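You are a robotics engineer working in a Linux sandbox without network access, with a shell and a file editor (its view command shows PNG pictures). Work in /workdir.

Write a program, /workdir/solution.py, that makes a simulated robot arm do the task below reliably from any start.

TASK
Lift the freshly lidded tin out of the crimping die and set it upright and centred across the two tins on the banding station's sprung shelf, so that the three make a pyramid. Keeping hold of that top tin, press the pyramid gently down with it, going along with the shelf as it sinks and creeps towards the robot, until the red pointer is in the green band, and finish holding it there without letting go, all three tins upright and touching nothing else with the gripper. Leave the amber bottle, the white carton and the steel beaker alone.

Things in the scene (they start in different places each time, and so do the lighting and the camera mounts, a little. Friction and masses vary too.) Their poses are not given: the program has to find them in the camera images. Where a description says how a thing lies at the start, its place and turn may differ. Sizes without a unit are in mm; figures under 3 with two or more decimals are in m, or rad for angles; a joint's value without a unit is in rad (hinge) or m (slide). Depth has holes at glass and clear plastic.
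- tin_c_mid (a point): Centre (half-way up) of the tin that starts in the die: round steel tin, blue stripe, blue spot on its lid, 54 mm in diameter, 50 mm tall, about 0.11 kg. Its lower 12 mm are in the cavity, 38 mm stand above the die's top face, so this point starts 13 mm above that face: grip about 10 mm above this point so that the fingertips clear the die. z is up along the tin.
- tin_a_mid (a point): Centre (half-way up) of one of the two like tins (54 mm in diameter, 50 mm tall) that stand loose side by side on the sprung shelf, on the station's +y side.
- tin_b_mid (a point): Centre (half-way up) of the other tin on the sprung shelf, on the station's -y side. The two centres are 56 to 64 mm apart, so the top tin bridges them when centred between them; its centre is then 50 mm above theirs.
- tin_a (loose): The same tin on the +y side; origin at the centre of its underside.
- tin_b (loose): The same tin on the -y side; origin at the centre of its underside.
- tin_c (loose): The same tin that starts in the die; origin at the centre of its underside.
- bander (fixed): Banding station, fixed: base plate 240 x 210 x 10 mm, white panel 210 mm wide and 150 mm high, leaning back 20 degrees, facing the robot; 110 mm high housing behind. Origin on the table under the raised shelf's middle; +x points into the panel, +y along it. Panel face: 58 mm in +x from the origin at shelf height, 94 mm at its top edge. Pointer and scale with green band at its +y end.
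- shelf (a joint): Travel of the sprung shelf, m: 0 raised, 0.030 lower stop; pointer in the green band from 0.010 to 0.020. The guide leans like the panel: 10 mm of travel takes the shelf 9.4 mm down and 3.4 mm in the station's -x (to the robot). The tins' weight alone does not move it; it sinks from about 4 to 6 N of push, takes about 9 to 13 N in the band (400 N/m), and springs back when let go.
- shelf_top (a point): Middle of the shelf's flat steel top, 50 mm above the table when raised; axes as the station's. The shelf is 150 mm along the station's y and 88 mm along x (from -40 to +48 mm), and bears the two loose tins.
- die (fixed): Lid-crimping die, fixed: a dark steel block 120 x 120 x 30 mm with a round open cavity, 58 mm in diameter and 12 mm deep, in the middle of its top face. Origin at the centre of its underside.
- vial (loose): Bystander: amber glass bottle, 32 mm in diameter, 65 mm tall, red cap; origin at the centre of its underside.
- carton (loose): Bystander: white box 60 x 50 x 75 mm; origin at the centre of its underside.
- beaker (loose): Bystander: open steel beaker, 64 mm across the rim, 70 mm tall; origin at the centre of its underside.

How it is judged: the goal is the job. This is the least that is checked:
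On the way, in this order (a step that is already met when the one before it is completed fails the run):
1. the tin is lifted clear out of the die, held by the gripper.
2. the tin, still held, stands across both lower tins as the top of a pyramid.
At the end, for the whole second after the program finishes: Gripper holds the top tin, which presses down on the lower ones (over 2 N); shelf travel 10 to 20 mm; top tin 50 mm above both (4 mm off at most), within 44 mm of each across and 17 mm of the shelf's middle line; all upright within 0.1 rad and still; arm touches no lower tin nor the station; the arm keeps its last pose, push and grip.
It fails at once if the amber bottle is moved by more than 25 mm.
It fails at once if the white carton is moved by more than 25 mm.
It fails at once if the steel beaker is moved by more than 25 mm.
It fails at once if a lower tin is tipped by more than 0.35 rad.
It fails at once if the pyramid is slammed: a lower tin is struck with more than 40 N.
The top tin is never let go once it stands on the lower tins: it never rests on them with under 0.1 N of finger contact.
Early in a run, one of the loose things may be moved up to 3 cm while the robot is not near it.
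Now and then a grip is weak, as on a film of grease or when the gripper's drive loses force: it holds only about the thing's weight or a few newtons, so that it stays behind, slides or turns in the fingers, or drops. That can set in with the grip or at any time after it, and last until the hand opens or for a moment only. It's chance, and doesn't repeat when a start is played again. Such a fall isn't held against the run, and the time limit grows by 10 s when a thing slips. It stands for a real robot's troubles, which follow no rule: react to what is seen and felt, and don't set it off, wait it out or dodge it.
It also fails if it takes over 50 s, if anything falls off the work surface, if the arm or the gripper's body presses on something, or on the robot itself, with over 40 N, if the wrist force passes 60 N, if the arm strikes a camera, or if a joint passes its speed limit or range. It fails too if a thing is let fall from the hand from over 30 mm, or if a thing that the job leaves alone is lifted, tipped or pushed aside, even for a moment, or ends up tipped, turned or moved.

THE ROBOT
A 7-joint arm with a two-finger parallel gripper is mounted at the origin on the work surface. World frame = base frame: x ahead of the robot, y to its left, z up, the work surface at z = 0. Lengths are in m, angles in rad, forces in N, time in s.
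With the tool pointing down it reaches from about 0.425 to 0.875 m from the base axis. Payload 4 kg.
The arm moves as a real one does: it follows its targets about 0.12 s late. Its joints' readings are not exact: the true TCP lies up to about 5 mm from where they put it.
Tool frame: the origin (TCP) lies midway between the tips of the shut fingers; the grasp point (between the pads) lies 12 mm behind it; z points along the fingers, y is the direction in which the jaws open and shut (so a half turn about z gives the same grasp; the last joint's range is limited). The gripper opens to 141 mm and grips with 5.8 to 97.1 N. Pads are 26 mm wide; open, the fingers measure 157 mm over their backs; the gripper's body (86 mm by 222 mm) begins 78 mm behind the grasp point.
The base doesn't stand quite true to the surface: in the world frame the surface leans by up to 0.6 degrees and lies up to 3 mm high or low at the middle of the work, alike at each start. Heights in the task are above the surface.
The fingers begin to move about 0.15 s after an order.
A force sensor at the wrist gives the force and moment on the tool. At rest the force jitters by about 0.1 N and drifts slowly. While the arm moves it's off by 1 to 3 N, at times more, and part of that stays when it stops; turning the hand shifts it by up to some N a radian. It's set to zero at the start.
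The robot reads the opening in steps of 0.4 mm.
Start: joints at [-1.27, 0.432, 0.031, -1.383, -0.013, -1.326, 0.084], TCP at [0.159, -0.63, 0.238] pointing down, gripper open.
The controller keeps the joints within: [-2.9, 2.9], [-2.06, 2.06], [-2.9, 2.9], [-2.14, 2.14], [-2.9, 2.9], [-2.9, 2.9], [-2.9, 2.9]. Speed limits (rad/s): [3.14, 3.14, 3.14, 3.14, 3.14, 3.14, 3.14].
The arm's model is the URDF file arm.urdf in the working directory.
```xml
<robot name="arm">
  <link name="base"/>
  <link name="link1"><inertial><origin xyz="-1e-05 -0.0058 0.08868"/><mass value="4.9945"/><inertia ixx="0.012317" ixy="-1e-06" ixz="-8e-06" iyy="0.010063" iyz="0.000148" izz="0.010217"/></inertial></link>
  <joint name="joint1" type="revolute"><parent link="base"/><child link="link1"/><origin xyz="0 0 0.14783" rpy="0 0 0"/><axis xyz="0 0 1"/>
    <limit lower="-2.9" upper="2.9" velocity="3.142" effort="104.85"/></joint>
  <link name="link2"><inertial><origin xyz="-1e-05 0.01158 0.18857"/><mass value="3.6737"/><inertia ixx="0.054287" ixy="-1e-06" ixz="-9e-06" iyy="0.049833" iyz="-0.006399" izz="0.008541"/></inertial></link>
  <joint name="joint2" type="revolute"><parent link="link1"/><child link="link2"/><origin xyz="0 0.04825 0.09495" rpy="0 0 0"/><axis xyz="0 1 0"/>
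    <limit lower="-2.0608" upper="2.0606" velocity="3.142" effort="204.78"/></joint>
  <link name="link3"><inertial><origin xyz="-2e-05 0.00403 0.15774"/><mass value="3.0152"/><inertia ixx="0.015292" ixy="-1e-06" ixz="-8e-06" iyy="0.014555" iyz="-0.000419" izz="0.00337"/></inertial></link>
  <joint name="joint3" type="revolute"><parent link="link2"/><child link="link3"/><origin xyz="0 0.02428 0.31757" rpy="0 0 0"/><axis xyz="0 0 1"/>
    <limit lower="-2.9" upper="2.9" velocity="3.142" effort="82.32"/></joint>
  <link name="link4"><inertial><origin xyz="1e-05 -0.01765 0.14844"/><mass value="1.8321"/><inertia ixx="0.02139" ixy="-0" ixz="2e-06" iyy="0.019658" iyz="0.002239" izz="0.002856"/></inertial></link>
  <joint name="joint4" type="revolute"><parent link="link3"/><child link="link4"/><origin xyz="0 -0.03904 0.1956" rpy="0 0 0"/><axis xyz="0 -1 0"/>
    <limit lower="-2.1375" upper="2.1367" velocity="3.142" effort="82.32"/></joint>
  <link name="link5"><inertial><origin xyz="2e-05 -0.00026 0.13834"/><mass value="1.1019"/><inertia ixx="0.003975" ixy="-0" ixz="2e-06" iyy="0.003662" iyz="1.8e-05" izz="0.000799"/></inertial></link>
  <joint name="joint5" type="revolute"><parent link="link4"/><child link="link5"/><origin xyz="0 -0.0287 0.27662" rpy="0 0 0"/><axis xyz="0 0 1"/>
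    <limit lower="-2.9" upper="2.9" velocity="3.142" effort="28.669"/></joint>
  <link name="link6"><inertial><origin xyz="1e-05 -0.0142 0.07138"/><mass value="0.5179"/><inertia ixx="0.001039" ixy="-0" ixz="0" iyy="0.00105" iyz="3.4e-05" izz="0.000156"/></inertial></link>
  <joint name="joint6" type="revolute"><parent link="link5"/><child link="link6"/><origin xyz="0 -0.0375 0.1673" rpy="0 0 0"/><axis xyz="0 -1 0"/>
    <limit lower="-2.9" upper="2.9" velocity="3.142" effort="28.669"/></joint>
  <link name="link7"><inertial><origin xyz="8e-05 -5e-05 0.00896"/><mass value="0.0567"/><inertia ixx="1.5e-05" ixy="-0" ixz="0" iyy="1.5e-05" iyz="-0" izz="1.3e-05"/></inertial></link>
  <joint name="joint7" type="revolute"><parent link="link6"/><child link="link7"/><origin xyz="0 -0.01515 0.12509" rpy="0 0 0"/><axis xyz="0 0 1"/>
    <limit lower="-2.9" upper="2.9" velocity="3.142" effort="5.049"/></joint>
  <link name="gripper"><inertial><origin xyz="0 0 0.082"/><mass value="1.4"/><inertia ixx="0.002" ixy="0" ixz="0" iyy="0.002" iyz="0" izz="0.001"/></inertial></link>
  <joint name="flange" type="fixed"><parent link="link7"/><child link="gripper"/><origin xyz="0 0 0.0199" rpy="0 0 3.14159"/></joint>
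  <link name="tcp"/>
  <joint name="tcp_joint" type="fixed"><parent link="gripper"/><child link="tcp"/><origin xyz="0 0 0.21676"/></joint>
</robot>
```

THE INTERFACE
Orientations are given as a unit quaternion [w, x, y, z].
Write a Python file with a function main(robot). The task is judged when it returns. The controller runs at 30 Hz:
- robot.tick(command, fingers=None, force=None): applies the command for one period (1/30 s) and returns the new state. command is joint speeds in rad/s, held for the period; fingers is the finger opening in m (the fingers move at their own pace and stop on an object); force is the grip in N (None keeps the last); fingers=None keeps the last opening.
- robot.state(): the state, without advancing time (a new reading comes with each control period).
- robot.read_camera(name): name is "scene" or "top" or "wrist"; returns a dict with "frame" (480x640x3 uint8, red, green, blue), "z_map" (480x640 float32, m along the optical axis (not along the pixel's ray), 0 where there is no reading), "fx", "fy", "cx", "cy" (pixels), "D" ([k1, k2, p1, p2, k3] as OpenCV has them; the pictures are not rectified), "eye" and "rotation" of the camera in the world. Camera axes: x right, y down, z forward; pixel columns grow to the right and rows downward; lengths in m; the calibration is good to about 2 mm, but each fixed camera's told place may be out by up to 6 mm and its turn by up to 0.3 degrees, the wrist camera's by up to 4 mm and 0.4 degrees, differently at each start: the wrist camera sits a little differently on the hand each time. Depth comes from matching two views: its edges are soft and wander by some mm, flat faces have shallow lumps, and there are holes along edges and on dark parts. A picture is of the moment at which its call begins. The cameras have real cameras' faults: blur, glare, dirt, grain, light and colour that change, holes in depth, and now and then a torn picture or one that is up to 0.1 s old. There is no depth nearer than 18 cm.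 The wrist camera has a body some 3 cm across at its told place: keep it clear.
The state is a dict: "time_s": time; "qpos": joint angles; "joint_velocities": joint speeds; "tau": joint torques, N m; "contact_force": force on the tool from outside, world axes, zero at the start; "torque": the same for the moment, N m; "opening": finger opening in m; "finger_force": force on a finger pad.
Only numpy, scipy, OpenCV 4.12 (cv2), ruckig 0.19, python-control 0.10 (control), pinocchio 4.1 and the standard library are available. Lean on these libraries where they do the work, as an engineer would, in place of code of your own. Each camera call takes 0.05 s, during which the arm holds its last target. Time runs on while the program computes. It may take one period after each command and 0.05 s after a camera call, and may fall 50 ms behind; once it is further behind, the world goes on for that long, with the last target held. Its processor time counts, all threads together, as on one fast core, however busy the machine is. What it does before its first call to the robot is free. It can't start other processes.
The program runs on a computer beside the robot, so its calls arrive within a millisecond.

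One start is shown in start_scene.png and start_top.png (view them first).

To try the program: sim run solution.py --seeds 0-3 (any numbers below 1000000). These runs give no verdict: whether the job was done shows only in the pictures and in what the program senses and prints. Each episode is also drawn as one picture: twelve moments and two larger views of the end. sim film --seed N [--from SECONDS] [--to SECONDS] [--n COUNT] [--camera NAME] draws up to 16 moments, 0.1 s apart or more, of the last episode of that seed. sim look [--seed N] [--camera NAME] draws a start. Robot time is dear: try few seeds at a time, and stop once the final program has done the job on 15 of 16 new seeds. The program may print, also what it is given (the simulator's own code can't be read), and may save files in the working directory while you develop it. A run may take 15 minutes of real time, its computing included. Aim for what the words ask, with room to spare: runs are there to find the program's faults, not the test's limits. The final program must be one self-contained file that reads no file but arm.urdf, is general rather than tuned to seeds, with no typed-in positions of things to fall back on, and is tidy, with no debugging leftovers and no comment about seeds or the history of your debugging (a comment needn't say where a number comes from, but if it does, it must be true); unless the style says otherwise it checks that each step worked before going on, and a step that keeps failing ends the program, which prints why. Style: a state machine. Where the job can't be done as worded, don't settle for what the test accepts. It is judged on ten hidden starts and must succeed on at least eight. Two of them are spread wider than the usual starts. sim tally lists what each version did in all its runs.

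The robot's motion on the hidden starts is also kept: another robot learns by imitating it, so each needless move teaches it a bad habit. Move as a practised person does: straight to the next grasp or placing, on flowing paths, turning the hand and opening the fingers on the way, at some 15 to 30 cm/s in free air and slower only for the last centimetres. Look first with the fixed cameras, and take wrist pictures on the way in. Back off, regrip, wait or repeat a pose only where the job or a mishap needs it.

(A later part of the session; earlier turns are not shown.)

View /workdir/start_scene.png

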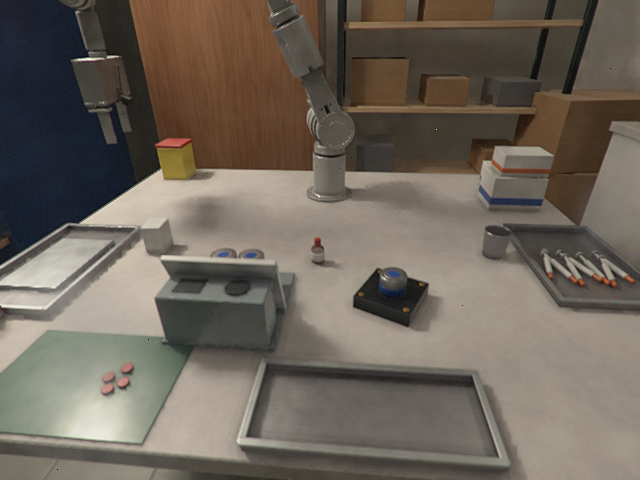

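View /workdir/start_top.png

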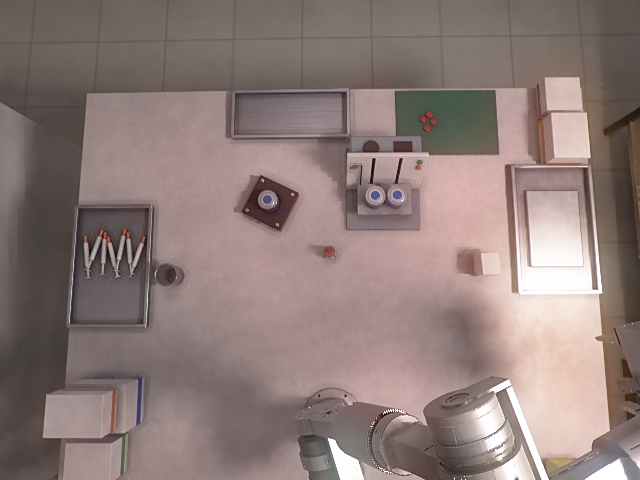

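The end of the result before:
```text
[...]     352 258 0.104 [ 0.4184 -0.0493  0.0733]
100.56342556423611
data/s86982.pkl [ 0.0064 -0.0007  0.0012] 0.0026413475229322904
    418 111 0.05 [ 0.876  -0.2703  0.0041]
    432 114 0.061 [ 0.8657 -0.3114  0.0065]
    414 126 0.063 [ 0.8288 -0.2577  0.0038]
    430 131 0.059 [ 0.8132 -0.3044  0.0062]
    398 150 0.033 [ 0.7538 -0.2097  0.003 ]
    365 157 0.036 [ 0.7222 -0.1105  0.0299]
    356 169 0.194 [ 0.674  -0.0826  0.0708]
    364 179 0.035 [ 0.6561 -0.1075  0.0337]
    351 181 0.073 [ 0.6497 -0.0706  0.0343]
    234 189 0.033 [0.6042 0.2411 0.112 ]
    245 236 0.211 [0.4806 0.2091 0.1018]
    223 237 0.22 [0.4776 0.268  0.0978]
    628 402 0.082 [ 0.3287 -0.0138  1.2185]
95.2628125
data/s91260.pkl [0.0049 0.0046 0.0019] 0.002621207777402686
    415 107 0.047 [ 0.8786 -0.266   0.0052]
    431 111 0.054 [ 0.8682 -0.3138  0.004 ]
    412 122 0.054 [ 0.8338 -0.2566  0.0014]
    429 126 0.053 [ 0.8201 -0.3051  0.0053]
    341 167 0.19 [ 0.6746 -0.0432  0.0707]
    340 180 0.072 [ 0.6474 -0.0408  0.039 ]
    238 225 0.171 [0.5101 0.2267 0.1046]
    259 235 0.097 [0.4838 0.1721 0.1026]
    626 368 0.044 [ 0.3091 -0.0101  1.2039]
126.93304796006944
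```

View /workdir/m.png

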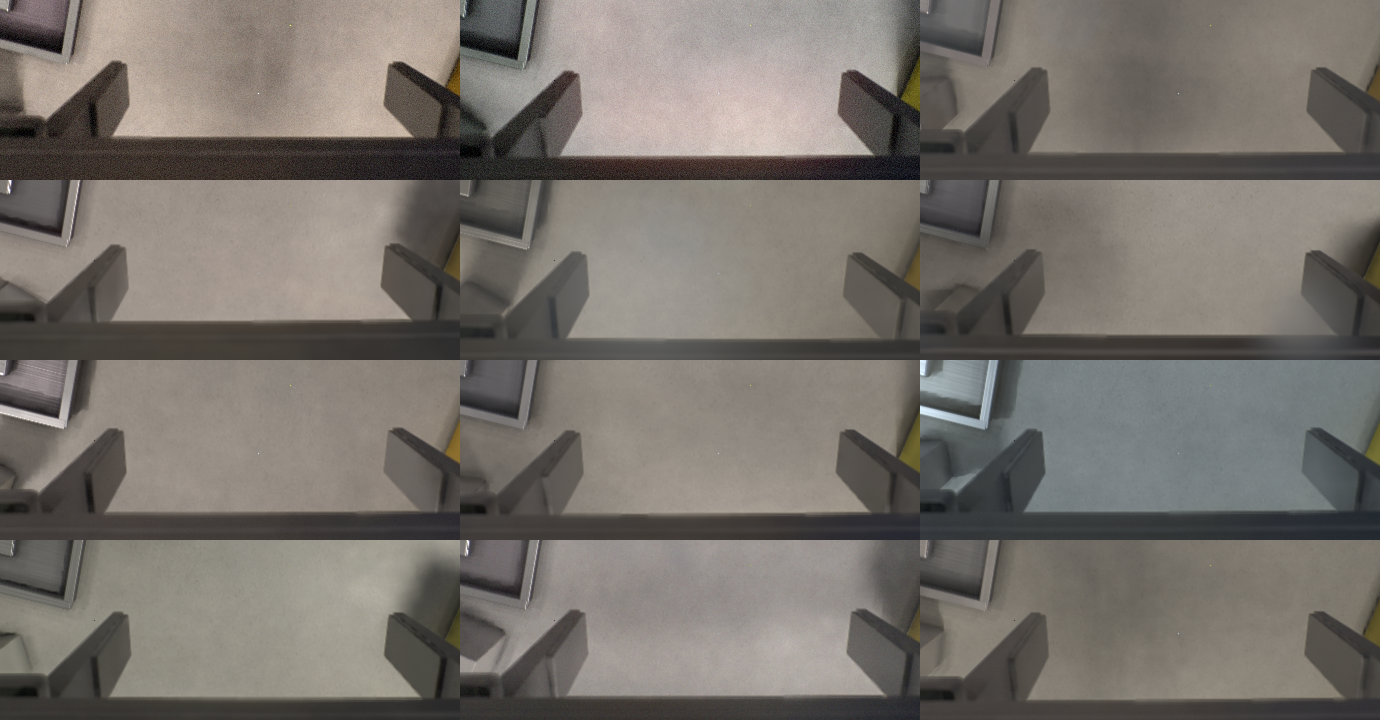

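```bash
cd /workdir; mkdir -p logs; cat > harness.txt <<'E'


import pickle as _pk
_main=main
class _Rec:
    def __init__(s,r): s.r=r; s.log=[]; s.pics=[]
    def state(s): return s.r.state()
    def tick(s,c,fingers=None,force=None):
        if 'HOOK' in globals(): c,fingers,force=HOOK(s,c,fingers,force)
        st=s.r.tick(c,fingers=fingers,force=force); s.log.append(dict(st,cmd=np.array(c),fingers=fingers,force=force)); return st
    def read_camera(s,n):
        st=s.r.state(); p=s.r.read_camera(n); s.pics.append(dict(p,name=n,state=st)); return p
def main(robot):
    r=_Rec(robot)
    try: _main(r)
    finally:
        n='%05d'%(abs(r.pics[0]['eye'][0]*1e7)%1e5)
        print('LOG',n)
        _pk.dump((r.log,r.pics),open(f'logs/{n}.pkl','wb'))
E
cat > ex.py <<'E'
import cv2,numpy as np,pinocchio as pin,ruckig
from scipy.spatial.transform import Rotation as Ro
DT=1/30
M=pin.buildModelFromUrdf('arm.urdf');D=M.createData();F=M.getFrameId('tcp')
def fk(q):
    pin.framesForwardKinematics(M,D,q);T=D.oMf[F];return np.r_[T.translation,np.arctan2(T.rotation[1,0],T.rotation[0,0])]
def ik(p,q):
    R=Ro.from_euler('z',p[3]).as_matrix()@np.diag([1,-1,-1.]);q=q.copy()
    for i in range(3):
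        J=pin.computeFrameJacobian(M,D,q,F,pin.LOCAL_WORLD_ALIGNED);T=pin.updateFramePlacement(M,D,F)
        e=np.r_[p[:3]-T.translation,pin.log3(R@T.rotation.T)]
        J=np.delete(J,2,1);q[[0,1,3,4,5,6]]+=np.linalg.solve(J,e)
    return q
def main(robot):
    c=robot.read_camera('top');robot.read_camera('wrist')
    im=cv2.GaussianBlur(c['frame'].astype('f4'),(0,0),1);b=(im[...,2]-im[...,0])/(im[...,2]+im[...,0]+20)
    dog=cv2.GaussianBlur(b,(0,0),2)-cv2.GaussianBlur(b,(0,0),6)
    K=np.array([[c['fx'],0,c['cx']],[0,c['fy'],c['cy']],[0,0,1]]);R=Ro.from_quat(c['rotation'],scalar_first=True).as_matrix()
    S=[]
    for v,u in np.argwhere((dog==cv2.dilate(dog,np.ones((11,11))))&(dog>.09)):
        r=cv2.undistortPoints(np.array([[[u,v]]],float),K,c['D']).ravel()
        p=R@np.r_[r,1]*np.median(c['z_map'][v-3:v+4,u-3:u+4])+c['eye']
        if .05<p[2]<.12 and p[0]>.3:S.append(p)
    S.sort(key=lambda p:p[2]);print(S);C=S[0];mid=(S[1]+S[2])/2;d=S[1]-S[2];d*=np.sign(d[1]);yaw=np.arctan2(-d[0],d[1])
    G=dict(q=robot.state()['qpos'].copy());G['p']=fk(G['q'])
    def go(p,T,pics=0,**k):
        p=np.array(p);p0=G['p'];n=int(T*30)
        for i in range(1,n+1):
            s=i/n;s=s**3*(10-15*s+6*s*s);q=ik(p0+s*(p-p0),G['q']);robot.tick((q-G['q'])/DT,**k);G['q']=q
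            if pics and i%pics==0:robot.read_camera('wrist')
        G['p']=p
    def wait(T,**k): go(G['p'],T,**k);robot.read_camera('wrist')
    go([.5,-.3,.25,-.5],1.6,fingers=.09)
    go([*C[:2],.2,yaw],1.8,pics=8);wait(.5)
    go([*C[:2],.1,yaw],1,pics=6);wait(.5)
    go([*C[:2],.043,yaw],.8);wait(.4)
    wait(1.2,fingers=0,force=40)
    go([*C[:2],.17,yaw],1);wait(.4)
    go([*mid[:2],.17,yaw],1.8,pics=5);wait(.4)
    go([*mid[:2],.135,yaw],.7);wait(.4)
    for i in range(200):
        go(G['p']-[0,0,.0005,0],DT*1.01)
        if robot.state()['contact_force'][2]>5:break
    wait(.6)
    for i in range(3):
        go(G['p']+.005*np.array([-.342*np.cos(yaw),-.342*np.sin(yaw),-.94,0]),.5);wait(.4)
    robot.read_camera('top');robot.read_camera('scene')
E
cat ex.py harness.txt > t.py; sim run t.py --seeds 1-2; ls pics logs
```

```text
seed 1: stopped at 18.57 s: the program stopped with an error, or used up its computing time (18.57 s)
  peaks (forces smoothed over 0.04 s; joint_speed as a share of its limit): {'wrist_N': 11.87, 'joint_speed': 0.36}
  printed:
    Traceback (most recent call last):
      File "/workdir/t.py", line 66, in main
        _pk.dump((r.log,r.pics),open(f'logs/{n}.pkl','wb'))
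        ~~~~~~~~^^^^^^^^^^^^^^^^^^^^^^^^^^^^^^^^^^^^^^^^^^^
    OSError: [Errno 27] File too large
    [array([0.54370726, 0.2340919 , 0.07344611]), array([ 0.55692383, -0.1323493 ,  0.10182323]), array([ 0.53336227, -0.07549346,  0.10263012])]
    LOG 15597
seed 2: stopped at 18.10 s: the program stopped with an error, or used up its computing time (18.1 s)
  peaks (forces smoothed over 0.04 s; joint_speed as a share of its limit): {'wrist_N': 11.17, 'joint_speed': 0.32}
  printed:
    Traceback (most recent call last):
      File "/workdir/t.py", line 66, in main
        _pk.dump((r.log,r.pics),open(f'logs/{n}.pkl','wb'))
        ~~~~~~~~^^^^^^^^^^^^^^^^^^^^^^^^^^^^^^^^^^^^^^^^^^^
    OSError: [Errno 27] File too large
    [array([ 0.57968711, -0.07936995,  0.07848505]), array([0.51021798, 0.1868399 , 0.10989444]), array([0.5251656 , 0.24540763, 0.11054272])]
    LOG 29737
seed 1 drawn, picture: /workdir/pics/film_20_1.png
seed 2 drawn, picture: /workdir/pics/film_20_2.png
2 run
logs:
15597.pkl
29737.pkl

pics:
film_20_1.png
film_20_2.png
```

```bash
cd /workdir; ls -la logs; python - <<'E'
s=open('harness.txt').read()
s=s.replace("        _pk.dump((r.log,r.pics),open(f'logs/{n}.pkl','wb'))\n","""        _pk.dump((r.log,len(r.pics)),open(f'logs/{n}.pkl','wb'))
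        for i in range(0,len(r.pics),8):
            _pk.dump([dict(p,z_map=(p['z_map'].clip(0,6)*1e4).astype('u2')) for p in r.pics[i:i+8]],open(f'logs/{n}_{i}.pkl','wb'))
""")
open('harness.txt','w').write(s)
E
cat > lg.py <<'E'
import pickle,numpy as np
np.set_printoptions(precision=4,suppress=True,linewidth=170)
def load(n):
    log,k=pickle.load(open(f'logs/{n}.pkl','rb'));pics=[]
    for i in range(0,k,8):pics+=pickle.load(open(f'logs/{n}_{i}.pkl','rb'))
    for p in pics:p['z_map']=p['z_map'].astype('f4')*1e-4
    return log,pics
E
cat ex.py harness.txt > t.py; sim run t.py --seeds 1-2; python -c "import matplotlib"
```

View /workdir/pics/film_20_1.png

```text
total 131080
drwxr-xr-x 2 agent agent     4096 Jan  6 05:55 .
drwxr-xr-x 5 agent agent     4096 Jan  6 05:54 ..
-rw-r--r-- 1 agent agent 67108864 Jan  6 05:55 15597.pkl
-rw-r--r-- 1 agent agent 67108864 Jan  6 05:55 29737.pkl
seed 1: ran (19.77 s)
  peaks (forces smoothed over 0.04 s; joint_speed as a share of its limit): {'wrist_N': 11.42, 'joint_speed': 0.36}
  printed:
    [array([0.54370726, 0.2340919 , 0.07344611]), array([ 0.55692383, -0.1323493 ,  0.10182323]), array([ 0.53336227, -0.07549346,  0.10263012])]
    LOG 15597
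seed 2: ran (19.7 s)
  peaks (forces smoothed over 0.04 s; joint_speed as a share of its limit): {'wrist_N': 11.68, 'joint_speed': 0.32}
  printed:
    [array([ 0.57968711, -0.07936995,  0.07848505]), array([0.51021798, 0.1868399 , 0.10989444]), array([0.5251656 , 0.24540763, 0.11054272])]
    LOG 29737
seed 1 drawn, picture: /workdir/pics/film_22_1.png
seed 2 drawn, picture: /workdir/pics/film_22_2.png
2 run
```

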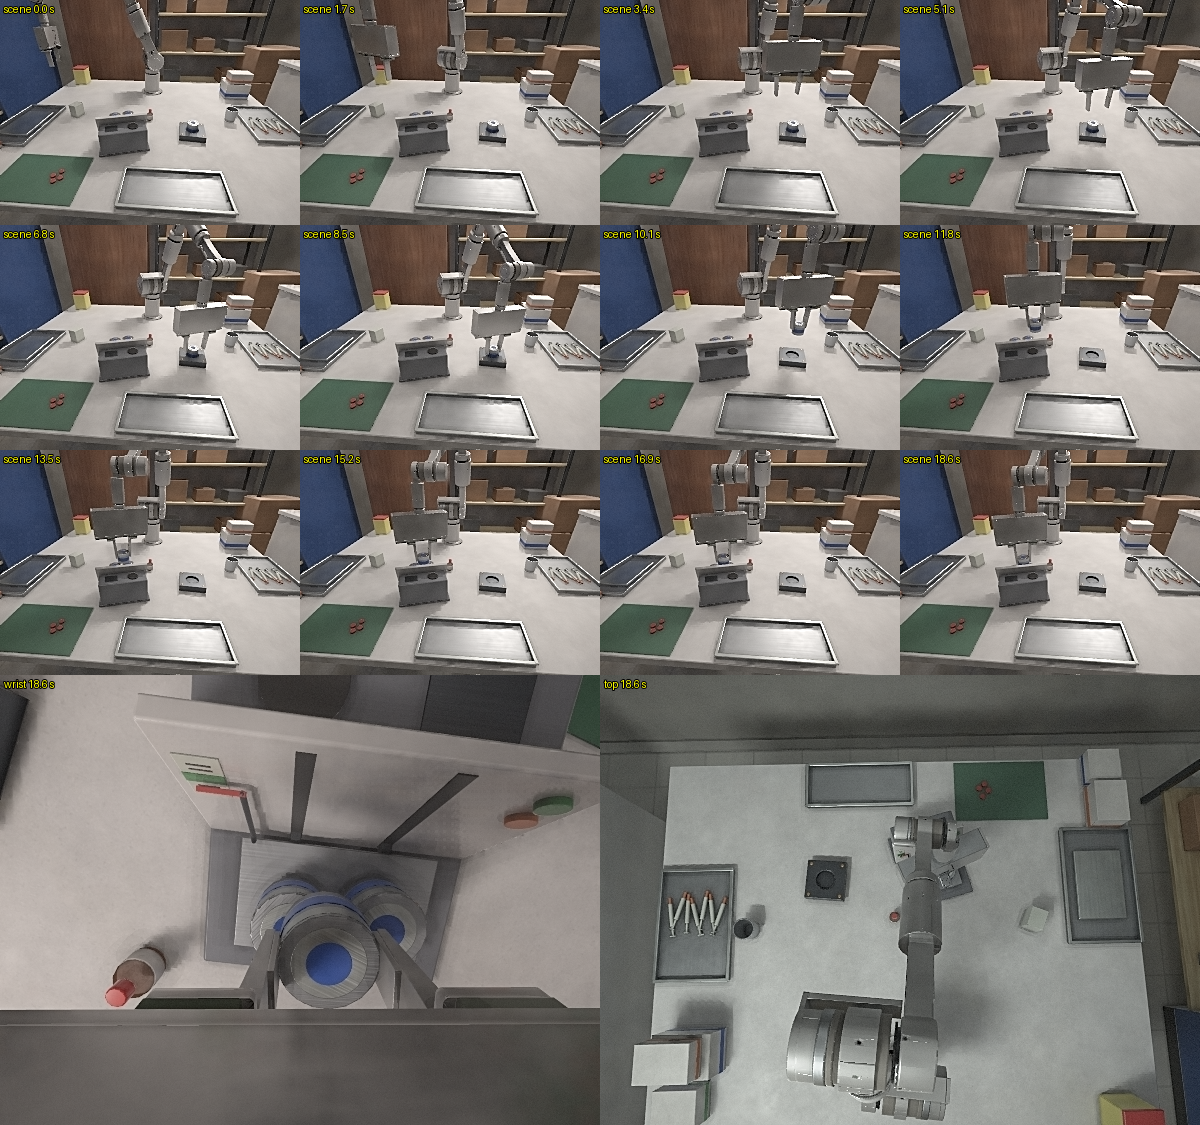

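```bash
cd /workdir; cat > an1.py <<'E'
from lg import *;import ex,cv2,matplotlib.pyplot as plt
fig,ax=plt.subplots(5,2,figsize=(18,13))
for j,n in enumerate(['15597','29737']):
    log,pics=load(n);t=np.array([l['time_s'] for l in log]);P=np.array([ex.fk(l['qpos']) for l in log])
    qc=pics[0]['state']['qpos']+np.cumsum([l['cmd'] for l in log],0)/30;C=np.array([ex.fk(q) for q in qc])
    Fo=np.array([l['contact_force'] for l in log])
    ax[0,j].plot(t,np.linalg.norm(np.gradient(P[:,:3],t,axis=0),axis=1));ax[1,j].plot(t,(P-C)[:,:3]*1e3);ax[1,j].set_ylim(-4,4);ax[2,j].plot(t,Fo)
    ax[3,j].plot(t,[l['opening']*1e3 for l in log],t,[l['finger_force'] for l in log]);k=t>14.5;ax[4,j].plot(P[k,2]*1e3,Fo[k],'.-')
    for a in ax[:,j]:a.grid()
    w=[p for p in pics if p['name']=='wrist'][1:]
    ims=[cv2.putText(cv2.resize(p['frame'][:400,:,::-1],(400,250)),'%.2f'%p['state']['time_s'],(5,20),0,.6,(0,255,0),1) for p in w]
    ims+=[ims[0]*0]*(-len(ims)%5);cv2.imwrite(f'm{j}.png',np.vstack([np.hstack(ims[i:i+5]) for i in range(0,len(ims),5)]))
plt.tight_layout();plt.savefig('m.png')
E
python an1.py
```

View /workdir/m.png

View /workdir/m1.png

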